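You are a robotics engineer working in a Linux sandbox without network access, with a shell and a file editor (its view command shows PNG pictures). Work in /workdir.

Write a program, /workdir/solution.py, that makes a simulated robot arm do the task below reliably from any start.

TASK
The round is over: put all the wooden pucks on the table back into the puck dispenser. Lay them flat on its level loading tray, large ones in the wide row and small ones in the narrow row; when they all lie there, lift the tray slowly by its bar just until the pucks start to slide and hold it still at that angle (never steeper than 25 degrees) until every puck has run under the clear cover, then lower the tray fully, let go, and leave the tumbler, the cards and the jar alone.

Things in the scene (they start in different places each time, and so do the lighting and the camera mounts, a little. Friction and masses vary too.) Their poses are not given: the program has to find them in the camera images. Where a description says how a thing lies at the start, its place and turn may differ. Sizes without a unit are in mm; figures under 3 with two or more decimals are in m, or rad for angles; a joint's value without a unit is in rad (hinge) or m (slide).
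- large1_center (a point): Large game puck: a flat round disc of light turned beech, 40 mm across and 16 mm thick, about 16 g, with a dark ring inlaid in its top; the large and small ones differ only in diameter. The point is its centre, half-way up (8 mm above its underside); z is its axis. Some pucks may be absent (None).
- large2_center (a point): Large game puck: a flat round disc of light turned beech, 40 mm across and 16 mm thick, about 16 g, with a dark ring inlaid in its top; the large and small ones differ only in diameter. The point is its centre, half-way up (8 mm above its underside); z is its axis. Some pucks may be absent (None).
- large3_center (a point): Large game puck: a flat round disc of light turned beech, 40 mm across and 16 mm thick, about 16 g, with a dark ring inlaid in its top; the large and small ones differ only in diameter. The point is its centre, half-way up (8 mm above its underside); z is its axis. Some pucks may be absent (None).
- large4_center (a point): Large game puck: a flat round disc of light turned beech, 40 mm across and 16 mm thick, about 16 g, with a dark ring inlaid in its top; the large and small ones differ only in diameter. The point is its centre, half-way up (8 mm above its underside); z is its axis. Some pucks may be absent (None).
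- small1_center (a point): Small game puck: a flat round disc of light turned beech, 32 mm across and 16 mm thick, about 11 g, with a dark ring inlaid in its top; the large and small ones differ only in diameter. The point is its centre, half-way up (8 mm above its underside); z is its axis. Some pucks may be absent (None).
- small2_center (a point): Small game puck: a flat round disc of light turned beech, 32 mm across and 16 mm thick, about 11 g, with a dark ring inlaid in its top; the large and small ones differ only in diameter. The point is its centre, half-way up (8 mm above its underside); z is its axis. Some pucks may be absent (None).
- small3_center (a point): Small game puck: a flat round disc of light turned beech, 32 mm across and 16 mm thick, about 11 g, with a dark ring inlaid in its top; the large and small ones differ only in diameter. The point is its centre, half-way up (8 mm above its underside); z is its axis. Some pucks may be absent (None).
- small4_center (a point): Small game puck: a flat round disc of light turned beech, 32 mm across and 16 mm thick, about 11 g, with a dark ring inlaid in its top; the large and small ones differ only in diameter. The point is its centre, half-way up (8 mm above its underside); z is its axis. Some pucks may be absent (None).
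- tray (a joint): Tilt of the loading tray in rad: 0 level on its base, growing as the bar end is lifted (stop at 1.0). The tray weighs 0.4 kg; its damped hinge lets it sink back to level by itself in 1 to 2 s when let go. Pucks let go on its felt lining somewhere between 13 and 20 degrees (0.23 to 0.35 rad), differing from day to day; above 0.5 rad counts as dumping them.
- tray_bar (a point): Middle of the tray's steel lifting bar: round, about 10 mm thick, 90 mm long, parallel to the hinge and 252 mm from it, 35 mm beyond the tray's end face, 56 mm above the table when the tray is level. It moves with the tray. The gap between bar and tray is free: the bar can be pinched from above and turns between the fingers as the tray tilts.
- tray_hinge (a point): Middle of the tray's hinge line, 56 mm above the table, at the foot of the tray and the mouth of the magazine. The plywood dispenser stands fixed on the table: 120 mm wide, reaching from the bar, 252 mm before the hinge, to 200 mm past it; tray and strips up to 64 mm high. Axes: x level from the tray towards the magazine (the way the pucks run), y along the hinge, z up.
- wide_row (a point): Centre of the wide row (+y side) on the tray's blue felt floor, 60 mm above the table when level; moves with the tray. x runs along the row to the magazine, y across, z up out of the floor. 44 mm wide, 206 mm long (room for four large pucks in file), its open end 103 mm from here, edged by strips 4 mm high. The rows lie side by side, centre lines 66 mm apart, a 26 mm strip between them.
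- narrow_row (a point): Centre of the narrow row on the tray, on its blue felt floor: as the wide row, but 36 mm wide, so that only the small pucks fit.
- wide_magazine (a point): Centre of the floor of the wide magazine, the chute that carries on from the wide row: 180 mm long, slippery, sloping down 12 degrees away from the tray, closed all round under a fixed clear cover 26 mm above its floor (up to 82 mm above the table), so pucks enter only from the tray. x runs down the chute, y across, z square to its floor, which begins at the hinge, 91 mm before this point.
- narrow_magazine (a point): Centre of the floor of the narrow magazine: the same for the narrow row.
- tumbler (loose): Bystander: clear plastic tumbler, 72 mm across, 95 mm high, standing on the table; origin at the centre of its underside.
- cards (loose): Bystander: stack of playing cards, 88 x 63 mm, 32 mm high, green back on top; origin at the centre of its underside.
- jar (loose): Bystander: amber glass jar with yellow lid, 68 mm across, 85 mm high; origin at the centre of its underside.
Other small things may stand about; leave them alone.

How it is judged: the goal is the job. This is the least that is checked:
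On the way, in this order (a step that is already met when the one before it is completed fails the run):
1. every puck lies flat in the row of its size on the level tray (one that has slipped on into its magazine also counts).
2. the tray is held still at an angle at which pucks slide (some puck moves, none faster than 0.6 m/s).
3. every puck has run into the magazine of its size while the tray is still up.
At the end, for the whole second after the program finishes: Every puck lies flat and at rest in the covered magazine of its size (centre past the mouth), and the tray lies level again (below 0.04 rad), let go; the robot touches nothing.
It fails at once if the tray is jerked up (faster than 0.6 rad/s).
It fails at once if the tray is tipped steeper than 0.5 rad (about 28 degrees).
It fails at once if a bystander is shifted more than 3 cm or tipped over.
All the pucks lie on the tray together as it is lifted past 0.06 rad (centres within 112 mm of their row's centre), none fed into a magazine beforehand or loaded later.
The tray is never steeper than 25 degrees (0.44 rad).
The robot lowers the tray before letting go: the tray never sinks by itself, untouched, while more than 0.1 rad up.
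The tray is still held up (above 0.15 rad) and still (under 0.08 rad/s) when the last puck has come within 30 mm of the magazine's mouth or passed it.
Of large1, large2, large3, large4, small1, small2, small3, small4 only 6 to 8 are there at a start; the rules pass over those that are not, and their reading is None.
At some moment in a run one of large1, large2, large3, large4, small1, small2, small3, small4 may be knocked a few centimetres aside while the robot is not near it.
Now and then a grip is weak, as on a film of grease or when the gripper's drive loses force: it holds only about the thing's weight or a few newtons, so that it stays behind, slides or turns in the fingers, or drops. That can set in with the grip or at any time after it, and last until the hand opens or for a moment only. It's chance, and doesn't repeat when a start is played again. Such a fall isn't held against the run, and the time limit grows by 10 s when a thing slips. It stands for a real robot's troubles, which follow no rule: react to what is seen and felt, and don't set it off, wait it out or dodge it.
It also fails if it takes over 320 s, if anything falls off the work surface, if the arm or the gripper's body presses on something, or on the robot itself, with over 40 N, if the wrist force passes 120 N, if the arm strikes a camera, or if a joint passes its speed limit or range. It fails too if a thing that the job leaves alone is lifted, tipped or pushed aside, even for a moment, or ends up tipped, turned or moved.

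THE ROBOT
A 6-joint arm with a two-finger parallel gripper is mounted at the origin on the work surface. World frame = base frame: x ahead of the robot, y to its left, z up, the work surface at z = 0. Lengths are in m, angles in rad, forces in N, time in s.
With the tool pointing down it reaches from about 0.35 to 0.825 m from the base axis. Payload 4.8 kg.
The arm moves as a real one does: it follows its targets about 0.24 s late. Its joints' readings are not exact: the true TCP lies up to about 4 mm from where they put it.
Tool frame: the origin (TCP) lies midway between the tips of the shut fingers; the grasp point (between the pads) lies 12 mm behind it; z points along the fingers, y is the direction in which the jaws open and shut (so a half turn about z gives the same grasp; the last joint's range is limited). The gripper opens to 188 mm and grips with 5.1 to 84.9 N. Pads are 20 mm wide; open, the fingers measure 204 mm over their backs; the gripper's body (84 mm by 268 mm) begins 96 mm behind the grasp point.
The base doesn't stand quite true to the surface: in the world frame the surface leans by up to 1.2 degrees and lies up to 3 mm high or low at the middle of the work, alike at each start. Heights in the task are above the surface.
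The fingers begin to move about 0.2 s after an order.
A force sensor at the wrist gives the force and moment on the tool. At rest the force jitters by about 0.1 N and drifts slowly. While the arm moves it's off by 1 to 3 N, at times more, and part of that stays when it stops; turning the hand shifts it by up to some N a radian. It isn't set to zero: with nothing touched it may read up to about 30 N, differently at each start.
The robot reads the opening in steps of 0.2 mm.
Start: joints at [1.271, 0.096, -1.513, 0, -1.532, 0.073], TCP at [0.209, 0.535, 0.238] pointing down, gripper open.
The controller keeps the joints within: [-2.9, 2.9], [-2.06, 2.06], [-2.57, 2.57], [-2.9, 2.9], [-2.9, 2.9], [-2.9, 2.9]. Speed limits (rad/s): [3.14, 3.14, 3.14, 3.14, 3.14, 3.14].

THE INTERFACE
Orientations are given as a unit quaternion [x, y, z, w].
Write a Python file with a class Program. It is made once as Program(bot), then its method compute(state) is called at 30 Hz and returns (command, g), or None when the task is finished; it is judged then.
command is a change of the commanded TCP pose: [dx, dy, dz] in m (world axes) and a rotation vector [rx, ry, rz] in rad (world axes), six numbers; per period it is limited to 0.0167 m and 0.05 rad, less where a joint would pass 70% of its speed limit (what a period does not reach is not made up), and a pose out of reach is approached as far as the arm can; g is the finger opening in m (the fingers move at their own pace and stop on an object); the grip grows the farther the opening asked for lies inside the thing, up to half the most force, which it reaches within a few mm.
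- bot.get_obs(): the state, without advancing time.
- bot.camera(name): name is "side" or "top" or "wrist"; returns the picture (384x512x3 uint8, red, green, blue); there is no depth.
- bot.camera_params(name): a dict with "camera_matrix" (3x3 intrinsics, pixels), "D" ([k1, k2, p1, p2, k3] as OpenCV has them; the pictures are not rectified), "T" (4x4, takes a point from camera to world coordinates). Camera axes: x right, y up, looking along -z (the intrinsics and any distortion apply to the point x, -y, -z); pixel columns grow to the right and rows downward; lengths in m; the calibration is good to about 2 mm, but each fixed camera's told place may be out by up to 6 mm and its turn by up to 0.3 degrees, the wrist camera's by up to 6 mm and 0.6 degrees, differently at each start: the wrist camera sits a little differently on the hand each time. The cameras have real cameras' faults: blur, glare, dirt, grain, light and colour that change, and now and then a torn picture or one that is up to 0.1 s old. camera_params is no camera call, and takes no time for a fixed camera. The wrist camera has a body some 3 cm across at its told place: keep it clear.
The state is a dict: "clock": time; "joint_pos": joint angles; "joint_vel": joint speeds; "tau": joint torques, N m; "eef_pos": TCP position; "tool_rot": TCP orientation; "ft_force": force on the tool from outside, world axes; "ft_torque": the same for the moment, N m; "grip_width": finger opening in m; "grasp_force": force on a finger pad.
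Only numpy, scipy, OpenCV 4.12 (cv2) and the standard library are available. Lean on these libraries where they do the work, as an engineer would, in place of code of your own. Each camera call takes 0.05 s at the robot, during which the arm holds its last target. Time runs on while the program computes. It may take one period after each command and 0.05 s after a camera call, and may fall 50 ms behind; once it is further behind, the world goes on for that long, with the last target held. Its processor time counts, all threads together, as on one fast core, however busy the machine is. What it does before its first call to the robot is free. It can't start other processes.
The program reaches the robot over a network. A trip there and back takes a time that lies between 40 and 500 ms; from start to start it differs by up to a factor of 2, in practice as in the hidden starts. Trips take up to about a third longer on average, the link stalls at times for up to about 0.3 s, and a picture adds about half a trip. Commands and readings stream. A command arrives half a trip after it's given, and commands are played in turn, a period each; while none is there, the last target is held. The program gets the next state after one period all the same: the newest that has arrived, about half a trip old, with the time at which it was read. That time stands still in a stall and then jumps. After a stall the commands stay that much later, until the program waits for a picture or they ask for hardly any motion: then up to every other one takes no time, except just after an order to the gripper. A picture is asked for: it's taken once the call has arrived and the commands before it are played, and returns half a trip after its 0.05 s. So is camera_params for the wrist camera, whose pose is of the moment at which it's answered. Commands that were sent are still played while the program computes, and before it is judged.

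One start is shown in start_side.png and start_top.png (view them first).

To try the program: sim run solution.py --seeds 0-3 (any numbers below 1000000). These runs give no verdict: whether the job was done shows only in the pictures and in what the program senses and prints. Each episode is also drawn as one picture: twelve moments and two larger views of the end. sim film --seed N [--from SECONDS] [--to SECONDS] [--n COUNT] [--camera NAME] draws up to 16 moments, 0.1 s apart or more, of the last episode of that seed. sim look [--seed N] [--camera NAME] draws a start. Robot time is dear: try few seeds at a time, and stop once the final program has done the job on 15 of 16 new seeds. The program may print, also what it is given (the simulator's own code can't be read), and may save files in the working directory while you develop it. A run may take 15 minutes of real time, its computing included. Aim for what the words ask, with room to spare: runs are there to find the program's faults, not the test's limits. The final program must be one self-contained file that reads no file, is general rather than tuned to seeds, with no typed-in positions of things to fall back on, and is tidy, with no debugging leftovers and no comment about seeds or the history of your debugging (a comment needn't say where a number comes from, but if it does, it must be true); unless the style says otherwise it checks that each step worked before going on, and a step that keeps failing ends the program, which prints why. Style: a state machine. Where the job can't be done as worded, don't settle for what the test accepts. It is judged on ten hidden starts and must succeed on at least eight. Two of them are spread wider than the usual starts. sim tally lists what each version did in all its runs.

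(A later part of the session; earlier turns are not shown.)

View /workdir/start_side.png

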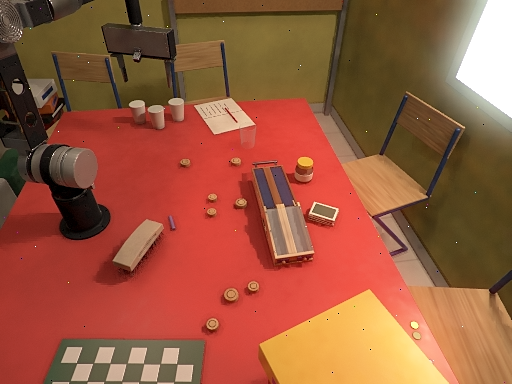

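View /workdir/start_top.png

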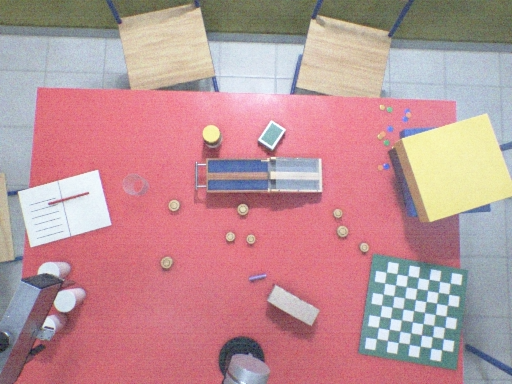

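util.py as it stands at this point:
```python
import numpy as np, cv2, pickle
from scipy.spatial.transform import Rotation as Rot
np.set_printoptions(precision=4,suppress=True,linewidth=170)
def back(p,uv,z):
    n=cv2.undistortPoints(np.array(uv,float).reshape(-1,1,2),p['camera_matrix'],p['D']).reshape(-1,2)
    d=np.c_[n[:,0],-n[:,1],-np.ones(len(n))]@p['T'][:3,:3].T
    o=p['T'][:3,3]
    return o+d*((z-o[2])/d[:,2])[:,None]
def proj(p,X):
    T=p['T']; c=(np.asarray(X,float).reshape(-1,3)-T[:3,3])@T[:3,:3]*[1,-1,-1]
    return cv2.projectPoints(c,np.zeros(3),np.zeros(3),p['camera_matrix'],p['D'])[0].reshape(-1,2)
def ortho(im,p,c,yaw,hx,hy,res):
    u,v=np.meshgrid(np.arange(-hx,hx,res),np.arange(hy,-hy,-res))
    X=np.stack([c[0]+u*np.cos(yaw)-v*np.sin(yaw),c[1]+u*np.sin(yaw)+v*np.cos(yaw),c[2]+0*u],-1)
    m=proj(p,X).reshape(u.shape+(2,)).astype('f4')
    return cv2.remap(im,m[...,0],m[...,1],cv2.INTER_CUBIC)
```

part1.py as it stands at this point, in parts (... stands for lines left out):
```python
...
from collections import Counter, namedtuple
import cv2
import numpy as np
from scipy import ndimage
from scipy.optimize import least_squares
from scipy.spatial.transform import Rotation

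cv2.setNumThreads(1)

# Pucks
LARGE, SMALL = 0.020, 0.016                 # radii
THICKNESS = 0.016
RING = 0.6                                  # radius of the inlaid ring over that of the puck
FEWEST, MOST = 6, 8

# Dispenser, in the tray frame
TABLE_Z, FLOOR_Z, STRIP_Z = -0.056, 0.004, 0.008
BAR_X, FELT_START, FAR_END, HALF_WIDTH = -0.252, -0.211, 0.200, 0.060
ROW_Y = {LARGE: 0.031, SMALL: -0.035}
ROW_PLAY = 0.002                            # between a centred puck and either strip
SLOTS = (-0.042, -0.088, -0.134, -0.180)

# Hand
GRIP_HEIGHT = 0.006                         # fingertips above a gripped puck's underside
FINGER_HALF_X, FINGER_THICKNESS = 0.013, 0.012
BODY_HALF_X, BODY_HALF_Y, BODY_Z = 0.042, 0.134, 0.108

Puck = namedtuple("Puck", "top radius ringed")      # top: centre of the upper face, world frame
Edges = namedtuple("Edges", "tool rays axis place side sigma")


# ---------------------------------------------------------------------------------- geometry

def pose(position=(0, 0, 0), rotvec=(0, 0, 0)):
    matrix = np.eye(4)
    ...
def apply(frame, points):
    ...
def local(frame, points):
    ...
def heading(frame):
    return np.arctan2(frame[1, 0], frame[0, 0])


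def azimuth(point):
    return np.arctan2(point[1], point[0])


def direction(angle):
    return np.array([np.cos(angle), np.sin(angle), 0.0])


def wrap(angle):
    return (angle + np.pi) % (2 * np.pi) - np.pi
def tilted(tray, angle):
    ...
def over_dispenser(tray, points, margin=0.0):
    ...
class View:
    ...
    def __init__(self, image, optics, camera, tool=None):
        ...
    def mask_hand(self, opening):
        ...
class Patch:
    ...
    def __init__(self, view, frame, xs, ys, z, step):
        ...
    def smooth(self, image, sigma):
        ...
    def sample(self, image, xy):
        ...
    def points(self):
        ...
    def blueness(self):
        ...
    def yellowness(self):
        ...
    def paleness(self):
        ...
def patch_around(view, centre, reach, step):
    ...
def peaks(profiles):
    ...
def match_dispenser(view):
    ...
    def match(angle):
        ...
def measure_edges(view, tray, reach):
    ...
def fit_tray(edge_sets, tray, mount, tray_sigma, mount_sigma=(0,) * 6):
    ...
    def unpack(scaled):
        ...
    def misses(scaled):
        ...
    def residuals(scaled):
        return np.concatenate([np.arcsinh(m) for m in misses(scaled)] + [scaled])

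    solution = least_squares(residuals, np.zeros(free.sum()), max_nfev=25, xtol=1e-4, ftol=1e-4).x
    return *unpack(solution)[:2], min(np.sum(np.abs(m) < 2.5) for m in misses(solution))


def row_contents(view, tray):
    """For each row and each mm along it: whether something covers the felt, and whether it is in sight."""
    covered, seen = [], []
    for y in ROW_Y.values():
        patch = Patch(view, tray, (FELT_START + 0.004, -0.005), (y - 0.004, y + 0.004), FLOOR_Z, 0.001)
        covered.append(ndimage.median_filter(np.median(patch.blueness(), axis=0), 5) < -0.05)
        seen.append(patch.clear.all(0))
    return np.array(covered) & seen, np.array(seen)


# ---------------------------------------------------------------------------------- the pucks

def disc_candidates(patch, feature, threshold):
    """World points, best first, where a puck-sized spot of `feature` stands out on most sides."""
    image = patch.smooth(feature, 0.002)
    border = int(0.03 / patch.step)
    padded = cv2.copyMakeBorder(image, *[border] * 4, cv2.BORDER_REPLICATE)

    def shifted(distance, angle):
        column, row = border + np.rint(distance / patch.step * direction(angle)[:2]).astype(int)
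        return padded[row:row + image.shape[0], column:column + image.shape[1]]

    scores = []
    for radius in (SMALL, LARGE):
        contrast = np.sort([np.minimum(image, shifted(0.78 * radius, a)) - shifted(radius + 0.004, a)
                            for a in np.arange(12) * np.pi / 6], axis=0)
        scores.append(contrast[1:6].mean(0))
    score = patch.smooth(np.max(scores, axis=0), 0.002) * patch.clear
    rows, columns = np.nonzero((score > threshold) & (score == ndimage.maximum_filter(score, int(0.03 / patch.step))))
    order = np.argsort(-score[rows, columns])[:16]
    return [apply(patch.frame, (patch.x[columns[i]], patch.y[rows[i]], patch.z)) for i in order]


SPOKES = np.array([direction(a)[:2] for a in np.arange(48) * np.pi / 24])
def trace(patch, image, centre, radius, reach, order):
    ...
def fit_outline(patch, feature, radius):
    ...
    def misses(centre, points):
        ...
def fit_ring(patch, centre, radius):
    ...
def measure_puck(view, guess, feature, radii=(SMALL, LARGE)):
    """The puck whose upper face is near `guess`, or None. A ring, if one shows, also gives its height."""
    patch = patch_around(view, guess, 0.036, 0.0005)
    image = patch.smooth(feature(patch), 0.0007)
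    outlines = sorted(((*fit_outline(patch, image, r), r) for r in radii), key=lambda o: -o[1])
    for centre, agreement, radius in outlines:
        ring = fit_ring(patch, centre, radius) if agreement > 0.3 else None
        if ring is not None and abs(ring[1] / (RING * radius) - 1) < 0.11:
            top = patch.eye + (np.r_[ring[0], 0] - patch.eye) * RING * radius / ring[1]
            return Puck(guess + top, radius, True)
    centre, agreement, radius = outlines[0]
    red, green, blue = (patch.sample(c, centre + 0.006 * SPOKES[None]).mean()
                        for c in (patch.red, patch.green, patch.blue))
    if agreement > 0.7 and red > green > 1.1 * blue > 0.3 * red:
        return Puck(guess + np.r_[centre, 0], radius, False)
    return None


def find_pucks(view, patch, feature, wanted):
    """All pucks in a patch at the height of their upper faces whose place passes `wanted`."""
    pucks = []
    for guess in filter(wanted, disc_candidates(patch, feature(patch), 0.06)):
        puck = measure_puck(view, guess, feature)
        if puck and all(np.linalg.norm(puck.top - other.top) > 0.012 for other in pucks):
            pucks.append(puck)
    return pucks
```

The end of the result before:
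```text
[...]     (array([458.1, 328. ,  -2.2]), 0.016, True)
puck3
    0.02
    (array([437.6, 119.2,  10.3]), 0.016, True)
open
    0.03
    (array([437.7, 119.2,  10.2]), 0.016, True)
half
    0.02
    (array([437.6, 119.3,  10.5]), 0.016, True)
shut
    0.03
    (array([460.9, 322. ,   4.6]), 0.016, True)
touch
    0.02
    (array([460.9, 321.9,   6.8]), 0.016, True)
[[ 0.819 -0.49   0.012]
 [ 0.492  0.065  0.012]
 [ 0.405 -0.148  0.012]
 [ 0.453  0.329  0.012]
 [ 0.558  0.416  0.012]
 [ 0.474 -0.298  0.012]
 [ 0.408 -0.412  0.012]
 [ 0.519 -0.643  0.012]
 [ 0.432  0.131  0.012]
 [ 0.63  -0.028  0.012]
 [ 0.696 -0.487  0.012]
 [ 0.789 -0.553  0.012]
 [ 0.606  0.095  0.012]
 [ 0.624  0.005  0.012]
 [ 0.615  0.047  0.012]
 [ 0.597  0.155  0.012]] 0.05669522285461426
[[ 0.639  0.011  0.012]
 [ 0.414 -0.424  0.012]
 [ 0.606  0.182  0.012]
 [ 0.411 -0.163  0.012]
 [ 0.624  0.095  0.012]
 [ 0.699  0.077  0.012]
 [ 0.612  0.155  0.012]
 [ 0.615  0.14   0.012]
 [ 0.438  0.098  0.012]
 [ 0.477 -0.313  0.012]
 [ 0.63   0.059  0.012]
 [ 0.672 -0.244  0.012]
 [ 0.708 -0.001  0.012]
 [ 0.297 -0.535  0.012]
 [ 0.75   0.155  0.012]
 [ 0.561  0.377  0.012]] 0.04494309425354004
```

```bash
cd /workdir; python3 - <<'E'
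s=open('part1.py').read()
s=s.replace("RING = 0.6 ","RING = 0.58")
s=s.replace('''def disc_candidates(patch, feature, threshold):''','''def disc_candidates(patch, feature):''')
s=s.replace('''    rows, columns = np.nonzero((score > threshold) & (score == ndimage.maximum_filter(score, int(0.03 / patch.step))))
    order = np.argsort(-score[rows, columns])[:16]
''','''    rows, columns = np.nonzero((score > 0.04) & (score == ndimage.maximum_filter(score, int(0.03 / patch.step))))
    order = np.argsort(-score[rows, columns])
''')
s=s.replace('''    """The puck whose upper face is near `guess`, or None. A ring, if one shows, also gives its height."""''','''    """The puck whose upper face is near `guess`, or None. One that lies upside down shows no ring."""''')
s=s.replace('''            top = patch.eye + (np.r_[ring[0], 0] - patch.eye) * RING * radius / ring[1]
            return Puck(guess + top, radius, True)
''','''            # The ring's size tells the height only roughly: enough to notice a puck lying on another.
            top = np.r_[ring[0], 0]
            by_size = patch.eye + (top - patch.eye) * RING * radius / ring[1]
            return Puck(guess + (by_size if by_size[2] > 0.012 else top), radius, True)
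''')
s=s[:s.index('def find_pucks')]+'''def find_pucks(view, patch, feature, wanted):
    """The pucks in a patch at the height of their upper faces whose place passes `wanted`."""
    pucks = []
    for guess in list(filter(wanted, disc_candidates(patch, feature(patch))))[:16]:
        puck = measure_puck(view, guess, feature)
        if puck and all(gap(puck.top, other.top) > 0.012 for other in pucks):
            pucks.append(puck)
    return pucks


def seat_of(puck, tray):
    """The (radius, slot) that a puck lies in, or None if it is not down in a slot of its row."""
    x, y, z = local(tray, puck.top)
    slot = min(SLOTS, key=lambda s: abs(s - x))
    seated = (abs(x - slot) < 0.005 and abs(y - ROW_Y[puck.radius]) < ROW_PLAY + 0.0002
              and z < FLOOR_Z + THICKNESS + 0.008)
    return (puck.radius, slot) if seated else None


# ---------------------------------------------------------------------------------- obstacles

def tall_clutter(views, tray):
    """Points that may be taken at the height of the gripper's body: no view sees the table behind them."""
    patches = [Patch(view, np.eye(4), (0.0, 1.0), (-0.9, 0.9), BODY_Z + 0.015, 0.006) for view in views]
    taken = np.all([(np.abs(p.smooth(p.yellowness(), 0.006)) > 0.22) | (p.smooth(p.blueness(), 0.006) > 0.15)
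                    for p in patches], axis=0)
    points = patches[0].points()[ndimage.binary_opening(taken, iterations=3)]
    return points[~over_dispenser(tray, points, 0.03)]


def table_obstacles(view, puck, tray):
    """Points on the things round a puck on the table; even the clear tumbler shows by its edges."""
    patch = patch_around(view, puck.top, 0.08, 0.001)
    pallor = patch.smooth(np.log((patch.green + patch.blue) / patch.red), 0.002)
    edges = np.hypot(*np.gradient(pallor)) > 0.02
    points = patch.points()
    others = np.linalg.norm(points - puck.top, axis=2) > puck.radius + 0.007
    return points[(edges & others & ndimage.binary_erosion(patch.clear, iterations=4)) | over_dispenser(tray, points)]


def tray_obstacles(puck, pucks, tray):
    """Points on the other pucks on the tray and on the mouth of the magazine."""
    rims = [other.top + other.radius * np.c_[SPOKES, np.zeros(len(SPOKES))] for other in pucks if other is not puck]
    mouth = apply(tray, [(0.005, y, STRIP_Z) for y in np.linspace(-HALF_WIDTH, HALF_WIDTH, 30)])
    return np.vstack(rims + [mouth])


def choose_yaw(puck, opening, obstacles, clutter, preferred):
    """The hand's yaw that keeps the fingers and the body clearest, and the fingers' clearance."""
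    def distances(points, yaw, middle, half_x, half_y):
        p = np.abs(local(pose(puck.top, (0, 0, yaw)), points))
        return np.hypot(np.maximum(p[:, 0] - half_x, 0), np.maximum(np.abs(p[:, 1] - middle) - half_y, 0))

    def rate(yaw):
        fingers = distances(obstacles, yaw, (opening + FINGER_THICKNESS) / 2, FINGER_HALF_X, FINGER_THICKNESS / 2)
        body = distances(clutter, yaw, 0.0, BODY_HALF_X, BODY_HALF_Y)
        clearance = fingers.min(initial=0.025)
        cost = (np.exp(-clearance / 0.008) + 0.002 * np.sum(fingers == 0)
                + np.exp(-body.min(initial=0.1) / 0.02) + 0.002 * np.sum(body == 0)
                + 0.03 * abs(yaw - preferred))
        return cost, yaw, clearance

    return min(map(rate, azimuth(puck.top) + np.linspace(-WRIST_RANGE, WRIST_RANGE, 61)))[1:]
'''
s=s.replace('''def direction(angle):''','''def gap(a, b):
    """Level distance between two points."""
    return np.hypot(a[0] - b[0], a[1] - b[1])


def direction(angle):''')
s=s.replace('''
Puck = named''','''WRIST_RANGE = 2.6                           # the hand's yaw either side of the arm's direction
REACH = (0.30, 0.83)

# Motion
PERIOD = 1 / 30
TRAVEL_Z = 0.125                            # fingertip height that clears the bystanders
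LOOK_Z = 0.20
TIME_LIMIT = 320.0

# Tilting
BAR_DEPTH = 0.020                           # bar behind the fingertips
SAFE_TILT = 0.19                            # no puck slides yet
TILT_STEP = 0.008
MAX_TILT = 0.41

Puck = named''')
open('part1.py','w').write(s)
E
cat > part2.py <<'E'


# ---------------------------------------------------------------------------------- the arm

class Failure(Exception):
    """A step cannot be done; the text says why."""


def pointing_down(yaw):
    return Rotation.from_euler("xz", (np.pi, yaw))


def cylindrical(point):
    return np.array([np.hypot(point[0], point[1]), azimuth(point), point[2]])


class Arm:
    """Motion primitives. Each is a generator that yields one command per period."""

    def __init__(self, state):
        self.state = state
        self.opening = state["grip_width"]
        self.anchor()
        self.yaw = heading(self.tool)

    @property
    def tool(self):
        return pose(self.state["eef_pos"], Rotation.from_quat(self.state["tool_rot"]).as_rotvec())

    def anchor(self):
        """Takes the reading of the arm at rest as its commanded pose."""
        self.position = np.array(self.state["eef_pos"])
        self.rotation = Rotation.from_quat(self.state["tool_rot"])

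    def wait(self, seconds):
        for _ in range(round(seconds / PERIOD)):
            yield np.zeros(6)

    def settle(self):
        """Waits until the lagging arm has arrived, or has come to rest elsewhere."""
        start = self.state["clock"]
        while self.state["clock"] < start + 2.5:
            yield np.zeros(6)
            waited = self.state["clock"] - start
            arrived = np.linalg.norm(self.state["eef_pos"] - self.position) < 0.0005
            if np.abs(self.state["joint_vel"]).max() < 0.01 and waited > (0.3 if arrived else 1.0):
                return

    def follow(self, path, seconds, stop=None, ease=True):
        """Runs along path(0..1) -> (position, rotation). Returns whether `stop` cut it short."""
        for u in np.linspace(0, 1, int(seconds / PERIOD) + 2)[1:]:
            if stop and stop():
                return True
            position, rotation = path(u * u * (3 - 2 * u) if ease else u)
            command = np.r_[position - self.position, (rotation * self.rotation.inv()).as_rotvec()]
            self.position, self.rotation = position, rotation
            yield command
        return False

    def move(self, goal, yaw=None, speed=0.4, via=None, stop=None):
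        """Moves round the base to `goal`, bending towards `via`, and ends pointing down."""
        start, end = cylindrical(self.position), cylindrical(goal)
        middle = (start + end) / 2 if via is None else cylindrical(via)
        first_yaw = self.yaw
        turn = 0.0 if yaw is None else yaw - first_yaw
        askew = (self.rotation * pointing_down(first_yaw).inv()).as_rotvec()

        def path(u):
            radius, angle, z = (1 - u) ** 2 * start + 2 * u * (1 - u) * middle + u * u * end
            self.yaw = first_yaw + u * turn
            return (radius * direction(angle) + (0, 0, z),
                    Rotation.from_rotvec((1 - u) * askew) * pointing_down(self.yaw))

        scale = (1, max(start[0], end[0]), 1)
        length = np.linalg.norm((middle - start) * scale) + np.linalg.norm((end - middle) * scale)
        seconds = 1.5 * max(length / speed, (abs(turn) + np.linalg.norm(askew)) / 1.35,
                            abs(turn - end[1] + start[1]) / 1.8, np.sqrt(length), 0.15)
        return (yield from self.follow(path, seconds, stop))

    def go(self, goal, yaw=None, **options):
        """Moves, comes to rest and checks the arrival. Returns whether it was stopped on the way."""
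        for _ in range(3):
            if (yield from self.move(goal, yaw, **options)):
                return True
            yield from self.settle()
            self.anchor()
            if np.linalg.norm(self.position - goal) < 0.0015:
                return False
            options.pop("via", None)
        raise Failure(f"the arm does not reach {np.round(goal, 3)}")

    def rise(self, z, **options):
        if self.position[2] > z - 0.001:
            return False
        return (yield from self.move(np.r_[self.position[:2], z], **options))

    def pushed_up(self, force):
        """A stop condition: the hand is pushed up by `force` more than it is now."""
        rest = self.state["ft_force"][2]
        return lambda: self.state["ft_force"][2] - rest > force

    def feel(self, lowest):
        """Sinks slowly until the hand touches. Returns the height there, or None at `lowest`."""
        start, rotation, touching = self.position, self.rotation, self.pushed_up(3.0)
        depth = max(start[2] - lowest, 0.0)
        if not (yield from self.follow(lambda u: (start - (0, 0, u * depth), rotation), depth / 0.010,
                                       touching, ease=False)):
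            yield from self.follow(lambda u: (self.position, rotation), 0.5, touching)
        return self.state["eef_pos"][2] if touching() else None

    def grip(self, opening):
        """Orders the fingers and waits until they have stopped."""
        self.opening = opening
        yield from self.wait(0.45)
        widths = []
        while len(widths) < 60 and (len(widths) < 4 or np.ptp(widths[-4:]) > 0.0005):
            if not widths or self.state["clock"] > clock:
                widths.append(self.state["grip_width"])
            clock = self.state["clock"]
            yield np.zeros(6)

    def holds(self, width):
        return abs(self.state["grip_width"] - width) < 0.0035


# ---------------------------------------------------------------------------------- the job

class Program:
    """State machine. A state is a generator method that yields commands and returns the next state.

    find_dispenser -> calibrate -> inspect
    inspect   -> look (a puck is left on the table), grasp (one lies badly on the tray),
                 survey (none is known to be left), grip_bar (all are loaded)
    look -> grasp -> carry -> set_down -> inspect;  a lost puck leads back to inspect
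    survey    -> look, or inspect if it finds nothing
    grip_bar -> lift <-> hold -> lower -> let_go;   a lost bar leads through regrip to grip_bar
    """

    def __init__(self, bot):
        self.bot = bot
        self.arm = None
        self.machine = self.run()
        self.optics = {}
        self.mount = None           # wrist camera in the tool frame
        self.tray = None            # frame of the level tray
        self.clutter = None
        self.touches = []           # (place, height of the table there above the tray's estimate)
        self.leads = []             # places on the table where a puck is thought to lie
        self.false_leads = []
        self.surveyed = False
        self.seated = set()         # (radius, slot) of the loaded pucks
        self.puck = None            # the puck being handled
        self.grasp_yaw = None
        self.tilt = 0.0
        self.slipped = 0.0          # how far the bar has moved towards the fingertips
        self.rows = None            # last row_contents
        self.trouble = None         # why the tray is being lowered before it is empty
        self.failures = Counter()

    def compute(self, state):
        self.arm = self.arm or Arm(state)
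        self.arm.state = state
        command = next(self.machine, None)
        return None if command is None else (command, self.arm.opening)

    def run(self):
        state = self.find_dispenser
        try:
            while state:
                state = yield from state()
        except Failure as failure:
            print(f"Stopped in state {state.__name__}: {failure}")
        else:
            print("Done: the pucks are in the dispenser.")

    def note_failure(self, what, allowed):
        self.failures[what] += 1
        print(f"{self.arm.state['clock']:.1f} s: {what}")
        if self.failures[what] > allowed:
            raise Failure(f"{what} ({self.failures[what]} times)")

    # ------------------------------------------------------------------------------ helpers

    def photograph(self, name="wrist"):
        image = self.bot.camera(name)
        first = name not in self.optics
        if first:
            self.optics[name] = self.bot.camera_params(name)
        self.arm.state = self.bot.get_obs()
        optics, tool = self.optics[name], self.arm.tool
        told = optics["T"] @ np.diag([1.0, -1.0, -1.0, 1.0])
        if name != "wrist":
            return View(image, optics, told)
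        if first:
            self.mount = np.linalg.inv(tool) @ told
        view = View(image, optics, tool @ self.mount, tool)
        view.mask_hand(self.arm.state["grip_width"])
        return view

    def look_at(self, point, z, yaw):
        """Brings `point` into the clear part of the wrist picture, ahead of the fingers."""
        goal = np.r_[(point - 0.06 * direction(yaw))[:2], z]
        goal[:2] *= np.clip(gap(goal, (0, 0)), REACH[0] + 0.04, REACH[1] - 0.05) / gap(goal, (0, 0))
        yield from self.arm.rise(TRAVEL_Z)
        yield from self.arm.go(goal, yaw)
        return self.photograph()

    def on_tray(self, x, y=0.0, z=STRIP_Z):
        return apply(self.tray, (x, y, z))

    def tray_yaw(self, turn):
        """The hand's yaw, turned by `turn` from the tray's x, as the wrist can take it."""
        middle = azimuth(self.on_tray(FELT_START / 2))
        return middle + wrap(heading(self.tray) + turn - middle)

    @property
    def row_yaw(self):
        """Jaws across the rows, camera on the side of the bar."""
        return self.tray_yaw(np.pi)

    @property
    def bar_yaw(self):
        """Jaws across the bar, camera away from the base."""
        return (self.tray_yaw(0.0) + self.row_yaw) / 2

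    def table_height(self, point):
        normal, origin = self.tray[:3, 2], self.on_tray(0.0, 0.0, TABLE_Z)
        height = origin[2] - normal[:2] @ (point[:2] - origin[:2]) / normal[2]
        return height + min(self.touches, key=lambda t: gap(t[0], point), default=(None, 0.0))[1]

    def refit(self, view):
        """The level tray as this picture shows it, or None if too little of it shows."""
        edges = measure_edges(view, self.tray, 0.004)
        tray, _, agreeing = fit_tray([edges], self.tray, self.mount, (0.001, 0.001, 0, 0, 0, 0.002))
        return tray if agreeing >= 15 else None

    def pucks_on_table(self, view, centre, reach, step):
        def wanted(point):
            return REACH[0] < gap(point, (0, 0)) < REACH[1] and not over_dispenser(self.tray, point)

        patch = patch_around(view, np.r_[centre[:2], self.table_height(centre) + THICKNESS], reach, step)
        return find_pucks(view, patch, Patch.yellowness, wanted)

    def add_leads(self, pucks):
        for puck in pucks:
            if puck.ringed or all(gap(puck.top, place) > 0.03 for place in self.false_leads):
                self.leads = [lead for lead in self.leads if gap(lead, puck.top) > 0.028] + [puck.top]

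    def leads_from_fixed_camera(self, view):
        self.add_leads(self.pucks_on_table(view, np.array([REACH[1] / 2, 0.0]), REACH[1], 0.003))

    # ------------------------------------------------------------------------------ finding

    def find_dispenser(self):
        yield from self.arm.wait(0.1)
        views = [self.photograph("top"), self.photograph("side")]
        self.tray, score = max(map(match_dispenser, views), key=lambda match: match[1])
        if score < 0.55:
            self.note_failure("the dispenser is not seen", 5)
            return self.find_dispenser
        self.clutter = tall_clutter(views, self.tray)
        for view in reversed(views):
            self.leads_from_fixed_camera(view)
        return self.calibrate

    def calibrate(self):
        """Fits the tray and the camera's mount to views from three sides; a touch gives the height."""
        arm, views = self.arm, []
        arm.opening = 0.0
        for yaw, z in ((self.tray_yaw(0.0), 0.22), (self.bar_yaw, 0.17), (self.row_yaw, 0.25), (self.row_yaw, TRAVEL_Z)):
            views.append((yield from self.look_at(self.on_tray(-0.12), z, yaw)))
            edges = measure_edges(views[-1], self.tray, 0.020)
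            self.tray = fit_tray([edges], self.tray, self.mount, (0.02, 0.02, 0, 0, 0, 0.03))[0]

        tray, mount = self.tray, self.mount
        for reach in (0.018, 0.006, 0.003):
            for view in views:
                view.camera = view.tool @ mount
            tray, mount, agreeing = fit_tray([measure_edges(view, tray, reach) for view in views], tray, self.mount,
                                             (0.02, 0.02, 0.01, 0.02, 0.02, 0.03), (0.004,) * 3 + (0.007,) * 3)
        if agreeing < 30:
            self.note_failure("the tray's rows are not seen clearly", 2)
            return self.calibrate

        strip = apply(tray, (FELT_START / 2, (ROW_Y[LARGE] - LARGE + ROW_Y[SMALL] + SMALL) / 2, STRIP_Z))
        yield from arm.go(strip + (0, 0, 0.013))
        height = yield from arm.feel(strip[2] - 0.013)
        yield from arm.rise(TRAVEL_Z)
        if height is None:
            self.note_failure("the tray is not felt where it was seen", 2)
            return self.calibrate
        self.tray = pose((0, 0, height - strip[2])) @ tray
        self.mount = pose((0, 0, strip[2] - height)) @ mount
        return self.inspect

    def inspect(self):
        """Looks at what lies on the tray and decides what comes next."""
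        def wanted(point):
            return over_dispenser(self.tray, point, 0.005) and local(self.tray, point)[0] < 0.005

        for shift in (0.0, 0.02, -0.02):
            view = yield from self.look_at(self.on_tray(-0.115, shift), 0.24 + shift, self.row_yaw)
            tray = self.refit(view)
            tray = self.tray if tray is None else tray
            patch = Patch(view, tray, (BAR_X - 0.03, 0.03), (-0.1, 0.1), FLOOR_Z + THICKNESS, 0.0015)
            pucks = find_pucks(view, patch, Patch.paleness, wanted)
            strays = [puck for puck in pucks if seat_of(puck, tray) is None]
            if strays or not unexplained(view, tray, pucks):
                break
        else:
            self.note_failure("something on the tray is not recognised", 2)
            return self.inspect

        self.seated = {seat_of(puck, tray) for puck in pucks} - {None}
        if strays:
            self.note_failure("a puck lies badly on the tray", 6)
            self.puck = max(strays, key=lambda puck: puck.top[2])
            self.grasp_yaw, _ = choose_yaw(self.puck, self.open_width, tray_obstacles(self.puck, pucks, tray),
                                           self.clutter, self.row_yaw)
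            return self.grasp
        if len(self.seated) < MOST and self.leads:
            return self.look
        if len(self.seated) < MOST and not self.surveyed:
            return self.survey
        if len(self.seated) < FEWEST:
            self.note_failure(f"only {len(self.seated)} pucks are found", 1)
            self.false_leads.clear()
            return self.survey
        return self.grip_bar

    def survey(self):
        """Sweeps the table with the wrist camera for pucks that are left."""
        side = np.sign(self.row_yaw - self.bar_yaw)
        for angle in np.radians((-60, -35, -10, 15, 40, 62)):
            middle = 0.52 * direction(angle)
            view = yield from self.look_at(middle, 0.32, angle + side * np.pi / 2)
            self.add_leads(self.pucks_on_table(view, middle, 0.36, 0.0025))
        for name in ("side", "top"):
            self.leads_from_fixed_camera(self.photograph(name))
        self.surveyed = not self.leads
        return self.look if self.leads else self.inspect

    def look(self):
        """Finds the puck at the next lead, which may have been knocked aside, and plans the grasp."""
        lead = min(self.leads, key=lambda place: gap(place, self.on_tray(FELT_START / 2)))
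        yaw = azimuth(lead) + np.clip(self.row_yaw - azimuth(lead), -WRIST_RANGE + 0.3, WRIST_RANGE - 0.3)
        self.leads = [place for place in self.leads if place is not lead]
        for shift in (0.0, 0.06):
            view = yield from self.look_at(lead + shift * direction(azimuth(lead)), LOOK_Z + shift, yaw)
            pucks = self.pucks_on_table(view, lead, 0.16, 0.002)
            if pucks:
                break
        else:
            self.false_leads.append(lead)
            return self.look if self.leads else self.inspect

        self.puck = min(pucks, key=lambda puck: gap(puck.top, lead))
        self.add_leads(pucks)
        if gap(self.puck.top, lead) > 0.04:
            self.false_leads.append(lead)
            return self.look if self.leads else self.inspect
        self.leads = [place for place in self.leads if gap(place, self.puck.top) > 0.02]
        self.grasp_yaw, _ = choose_yaw(self.puck, self.open_width, table_obstacles(view, self.puck, self.tray),
                                       self.clutter, yaw)
        return self.grasp

    # ------------------------------------------------------------------------------ loading

    @property
    def open_width(self):
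        return 2 * self.puck.radius + 0.012

    def lose_puck(self, why, place):
        """Gives up the puck in hand; it is looked for at `place` and on the tray."""
        self.note_failure(why, 6)
        self.surveyed = False
        if not over_dispenser(self.tray, place, -0.03):
            self.leads.append(np.array(place))
        self.arm.opening = self.open_width
        yield from self.arm.rise(TRAVEL_Z)
        return self.inspect

    def grasp(self):
        arm, top, radius = self.arm, self.puck.top, self.puck.radius
        from_tray = over_dispenser(self.tray, top, 0.005)
        arm.opening = self.open_width
        yield from arm.move(np.r_[top[:2], TRAVEL_Z + 0.05], self.grasp_yaw)
        if (yield from arm.go(top + (0, 0, 0.018), stop=arm.pushed_up(15.0))):
            return (yield from self.lose_puck("the way down to a puck is blocked", top))

        close_up = measure_puck(self.photograph(), top, Patch.paleness if from_tray else Patch.yellowness, (radius,))
        if close_up:
            top = np.r_[close_up.top[:2], top[2]]
            if gap(top, arm.position) > 0.002:
                yield from arm.move(np.r_[top[:2], arm.position[2]])

        underside = top[2] - THICKNESS if from_tray else self.table_height(top)
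        if not from_tray and all(gap(place, top) > 0.12 for place, _ in self.touches):
            blocked = yield from arm.go(np.r_[top[:2], underside + 0.008], speed=0.05, stop=arm.pushed_up(8.0))
            height = None if blocked else (yield from arm.feel(underside - 0.010))
            if height is None:
                return (yield from self.lose_puck("the table is not felt beside a puck", top))
            self.touches.append((top, 0.0))
            self.touches[-1] = (top, height - self.table_height(top))
            underside = height
        if (yield from arm.go(np.r_[top[:2], underside + GRIP_HEIGHT], speed=0.06, stop=arm.pushed_up(8.0))):
            return (yield from self.lose_puck("the way down to a puck is blocked", top))

        yield from arm.grip(2 * radius - 0.010)
        if not arm.holds(2 * radius):
            yield from arm.grip(self.open_width)
            return (yield from self.lose_puck("the fingers did not close on the puck", top))
        return self.carry

    @property
    def slot(self):
        """Tray x and y of the free slot nearest the magazine in the row of the puck in hand."""
        free = [x for x in SLOTS if (self.puck.radius, x) not in self.seated]
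        if not free:
            raise Failure("the puck's row is already full")
        return free[0], ROW_Y[self.puck.radius]

    def carry(self):
        """Brings the puck over its slot from the side, so that a dropped one misses the magazine."""
        arm, (x, y) = self.arm, self.slot

        def dropped():
            return not arm.holds(2 * self.puck.radius)

        start = local(self.tray, arm.position)
        above = np.r_[self.on_tray(x, y)[:2], TRAVEL_Z]
        via = np.r_[self.on_tray(x, np.copysign(0.18, start[1]))[:2], TRAVEL_Z] if start[0] > 0 else None
        if ((yield from arm.rise(TRAVEL_Z, speed=0.25, stop=dropped))
                or (yield from arm.move(above, self.row_yaw, speed=0.35, via=via, stop=dropped))
                or (yield from arm.go(self.on_tray(x, y, FLOOR_Z + THICKNESS + 0.006 + GRIP_HEIGHT), stop=dropped))
                or dropped()):
            return (yield from self.lose_puck("the puck slipped from the fingers", arm.state["eef_pos"]))
        return self.set_down

    def set_down(self):
        """Lines the puck up with its row as one picture shows both, and lowers it until it touches."""
        arm, radius = self.arm, self.puck.radius
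        expected = arm.state["eef_pos"] + (0, 0, THICKNESS - GRIP_HEIGHT)
        for _ in range(3):
            view = self.photograph()
            tray, held = self.refit(view), measure_puck(view, expected, Patch.paleness, (radius,))
            if tray is not None and held and held.ringed == self.puck.ringed:
                break
        # Without a ring to go by, the jaws centre the puck better than its outline is seen.
        centre = held.top if held and held.ringed else expected
        tray = self.tray if tray is None else tray
        shift = apply(tray, (*self.slot, FLOOR_Z)) - (centre[0], centre[1], 0.0)
        goal = np.r_[arm.state["eef_pos"][:2] + shift[:2], shift[2] + GRIP_HEIGHT]

        yield from arm.move(np.r_[goal[:2], arm.position[2]])
        if not (yield from arm.go(goal + (0, 0, 0.006), speed=0.04, stop=arm.pushed_up(6.0))):
            yield from arm.feel(goal[2] - 0.003)
        yield from arm.move(np.r_[goal[:2], arm.state["eef_pos"][2]])
        yield from arm.grip(self.open_width)
        yield from arm.rise(TRAVEL_Z)
        return self.inspect

    # ------------------------------------------------------------------------------ tilting

    def bar_pose(self, tilt):
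        """The hand on the bar. It leans back as the tray rises, so that the camera sees the mouth."""
        rotation = Rotation.from_rotvec(-min(1.3 * max(tilt, 0.0), 0.3) * self.tray[:3, 1]) * pointing_down(self.bar_yaw)
        return apply(tilted(self.tray, tilt), (BAR_X, 0, 0)) + rotation.apply((0, 0, BAR_DEPTH)), rotation

    def bar_lost(self):
        return self.arm.state["grip_width"] < 0.006

    def swing(self, tilt, rate, stop=None):
        """Takes the bar along its arc to `tilt`. Returns whether it was stopped on the way."""
        start = self.tilt

        def path(u):
            self.tilt = start + u * (tilt - start)
            return self.bar_pose(self.tilt)

        return (yield from self.arm.follow(path, 1.5 * abs(tilt - start) / rate, stop or self.bar_lost))

    def watch_rows(self):
        """Takes a picture of the raised tray. Returns whether pucks have moved and whether all are gone."""
        view = self.photograph()
        guess = tilted(self.tray, self.tilt + self.slipped / BAR_X)
        tray, _, agreeing = fit_tray([measure_edges(view, guess, 0.005)], guess, self.mount,
                                     (0.001, 0.001, 0.0005, 0.003, 0.02, 0.003))
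        if agreeing >= 20:
            self.slipped = BAR_DEPTH + local(view.tool, apply(tray, (BAR_X, 0, 0)))[2]
        covered, seen = row_contents(view, tray if agreeing >= 20 else guess)
        moved = self.rows is not None and np.sum((covered != self.rows[0]) & seen & self.rows[1], axis=1).max() > 4
        if moved or self.rows is None:
            self.rows = covered, seen
        return moved, seen[:, -100:].all() and covered.sum(1).max() < 4

    def grip_bar(self):
        arm = self.arm
        arm.opening = 0.032
        self.tilt, self.slipped = 0.0, 0.0
        yield from arm.rise(TRAVEL_Z)
        yield from arm.go(np.r_[self.bar_pose(0.0)[0][:2], TRAVEL_Z], self.bar_yaw)
        tray = self.refit(self.photograph())
        if tray is None:
            self.note_failure("the tray is not seen level", 4)
            return self.grip_bar
        self.tray = tray
        if (yield from arm.go(self.bar_pose(0.0)[0], speed=0.08, stop=arm.pushed_up(8.0))):
            self.note_failure("the way down to the bar is blocked", 2)
            return self.grip_bar
        yield from arm.grip(0.0)
        return self.lift if arm.holds(0.010) else self.regrip

    def regrip(self):
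        """The bar is not in the fingers, so the tray lies level or sinks there."""
        self.note_failure("the bar is not in the fingers", 4)
        yield from self.arm.grip(0.032)
        yield from self.arm.move(np.r_[self.arm.position[:2], max(self.arm.position[2] + 0.03, TRAVEL_Z)])
        yield from self.arm.wait(1.5)
        return self.grip_bar

    def lift(self):
        """Raises the tray in small steps until pucks slide."""
        if self.tilt < SAFE_TILT:
            if (yield from self.swing(SAFE_TILT, 0.09)):
                return self.regrip
            yield from self.arm.wait(0.6)
            self.rows = None
            self.watch_rows()
        while self.tilt + TILT_STEP + self.slipped / BAR_X < MAX_TILT:
            yield from self.swing(self.tilt + TILT_STEP, 0.025)
            yield from self.arm.wait(0.5)
            moved, empty = self.watch_rows()
            if self.bar_lost():
                return self.regrip
            if moved or empty:
                return self.hold
        self.trouble = "pucks stay on the tray at the steepest tilt allowed"
        return self.lower

    def hold(self):
        """Keeps the tray still while pucks run; those that stay behind need it a little steeper."""
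        last_moved = last_covered = self.arm.state["clock"]
        while True:
            yield from self.arm.wait(0.2)
            moved, empty = self.watch_rows()
            now = self.arm.state["clock"]
            if self.bar_lost():
                return self.regrip
            last_moved = now if moved else last_moved
            last_covered = last_covered if empty else now
            if now > last_covered + 1.5:
                return self.lower
            if now > last_moved + 2.0 and not empty:
                return self.lift

    def lower(self):
        arm = self.arm
        level = -self.slipped / BAR_X
        if not (yield from self.swing(level + 0.04, 0.15)):
            yield from arm.wait(0.4)
            landed = arm.pushed_up(5.0)
            yield from self.swing(-0.008, 0.035, lambda: landed() or self.bar_lost())
            yield from arm.wait(0.4)
        return self.let_go

    def let_go(self):
        """Releases the bar and checks from above that the tray lies level and empty."""
        yield from self.arm.grip(0.032)
        yield from self.arm.rise(max(self.arm.position[2] + 0.03, TRAVEL_Z), speed=0.15)
        for _ in range(3):
            view = yield from self.look_at(self.on_tray(-0.115), 0.22, self.bar_yaw)
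            tray = self.refit(view)
            if tray is not None and not unexplained(view, tray, []):
                return None
        if self.trouble:
            raise Failure(self.trouble)
        self.note_failure("the tray is not level and empty", 1)
        return self.grip_bar
E
python3 - <<'E'
s=open('/workdir/part1.py').read()
s=s.replace('''def row_contents(view, tray):''','''ROW_X = np.arange(FELT_START + 0.004, -0.005, 0.001)


def row_contents(view, tray):''').replace("(FELT_START + 0.004, -0.005), (y","(ROW_X[0], ROW_X[-1] + 0.0005), (y")
s=s.replace('''

# ---------------------------------------------------------------------------------- obstacles''','''

def unexplained(view, tray, pucks):
    """Whether more lies in the rows than these pucks."""
    covered, _ = row_contents(view, tray)
    for puck in pucks:
        x, y, _ = local(tray, puck.top)
        covered &= np.hypot(ROW_X - x, np.array(list(ROW_Y.values()))[:, None] - y) > puck.radius + 0.008
    return covered.sum(1).max() > 8


# ---------------------------------------------------------------------------------- obstacles''')
open('/workdir/part1.py','w').write(s)
s=open('/workdir/part2.py').read()
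s=s.replace('''            self.touches.append((top, 0.0))
            self.touches[-1] = (top, height - self.table_height(top))
''','''            self.touches.append((top, height - self.table_plane(top)))
''').replace('''    def table_height(self, point):
        normal, origin = self.tray[:3, 2], self.on_tray(0.0, 0.0, TABLE_Z)
        height = origin[2] - normal[:2] @ (point[:2] - origin[:2]) / normal[2]
        return height + min(self.touches, key=lambda t: gap(t[0], point), default=(None, 0.0))[1]
''','''    def table_plane(self, point):
        """Height at `point` of the plane on which the dispenser stands."""
        normal, origin = self.tray[:3, 2], self.on_tray(0.0, 0.0, TABLE_Z)
        return origin[2] - normal[:2] @ (point[:2] - origin[:2]) / normal[2]

    def table_height(self, point):
        """The plane's height, corrected by the nearest touch."""
        return self.table_plane(point) + min(self.touches, key=lambda t: gap(t[0], point), default=(None, 0.0))[1]
''').replace("height of the table there above the tray's estimate","height felt there above table_plane")
open('/workdir/part2.py','w').write(s)
E
cat part1.py part2.py > solution.py
cat > t2.py <<'E'
from util import *
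from solution import *
import time,glob
S,L=pickle.load(open('d/p1.pkl','rb'))
F=np.diag([1,-1,-1,1.])
out=[]
ims=[(S[1][2],1),(cv2.imread('start_side.png')[...,::-1].copy(),1),(cv2.imread('start_top.png')[...,::-1].copy(),0)]+[(cv2.imread(f'pics/look_{i}.png')[...,::-1].copy(),0) for i in [*range(1,7),*range(18,27)]]
for im,k in ims:
    v=View(im,S[k][3],S[k][3]['T']@F); t=time.time()
    P=Program(None); P.tray,sc=match_dispenser(v); P.leads_from_fixed_camera(v)
    print(round(sc,2),len(P.leads),round(time.time()-t,2))
    o=im[...,::-1].copy()
    for l in P.leads: cv2.circle(o,tuple(proj(S[k][3],l)[0].astype(int)),10,(255,0,0),1)
    cv2.line(o,*[tuple(a) for a in proj(S[k][3],apply(P.tray,[[BAR_X,0,0],[0,0,0]])).astype(int)],(0,255,0))
    if len(out)==3:
        for c in proj(S[0][3],tall_clutter([View(S[j][2],S[j][3],S[j][3]['T']@F) for j in (0,1)],P.tray)): cv2.circle(o,tuple(c.astype(int)),0,(0,0,0))
    out.append(o[80:350])
cv2.imwrite('m.png',np.vstack([np.hstack(out[i:i+3]) for i in range(0,18,3)]))
E
python3 t2.py
```

View /workdir/m.png

```text
0.88 3 0.84
0.86 2 0.72
0.9 5 0.51
0.91 3 0.62
0.91 4 0.75
0.88 3 0.68
0.89 3 0.69
0.91 0 0.5
0.91 1 0.63
0.89 5 0.65
0.91 1 0.56
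0.88 0 0.63
0.91 4 0.68
0.72 0 0.23
0.91 6 0.64
0.9 3 0.62
0.84 6 0.61
0.89 0 0.66
```

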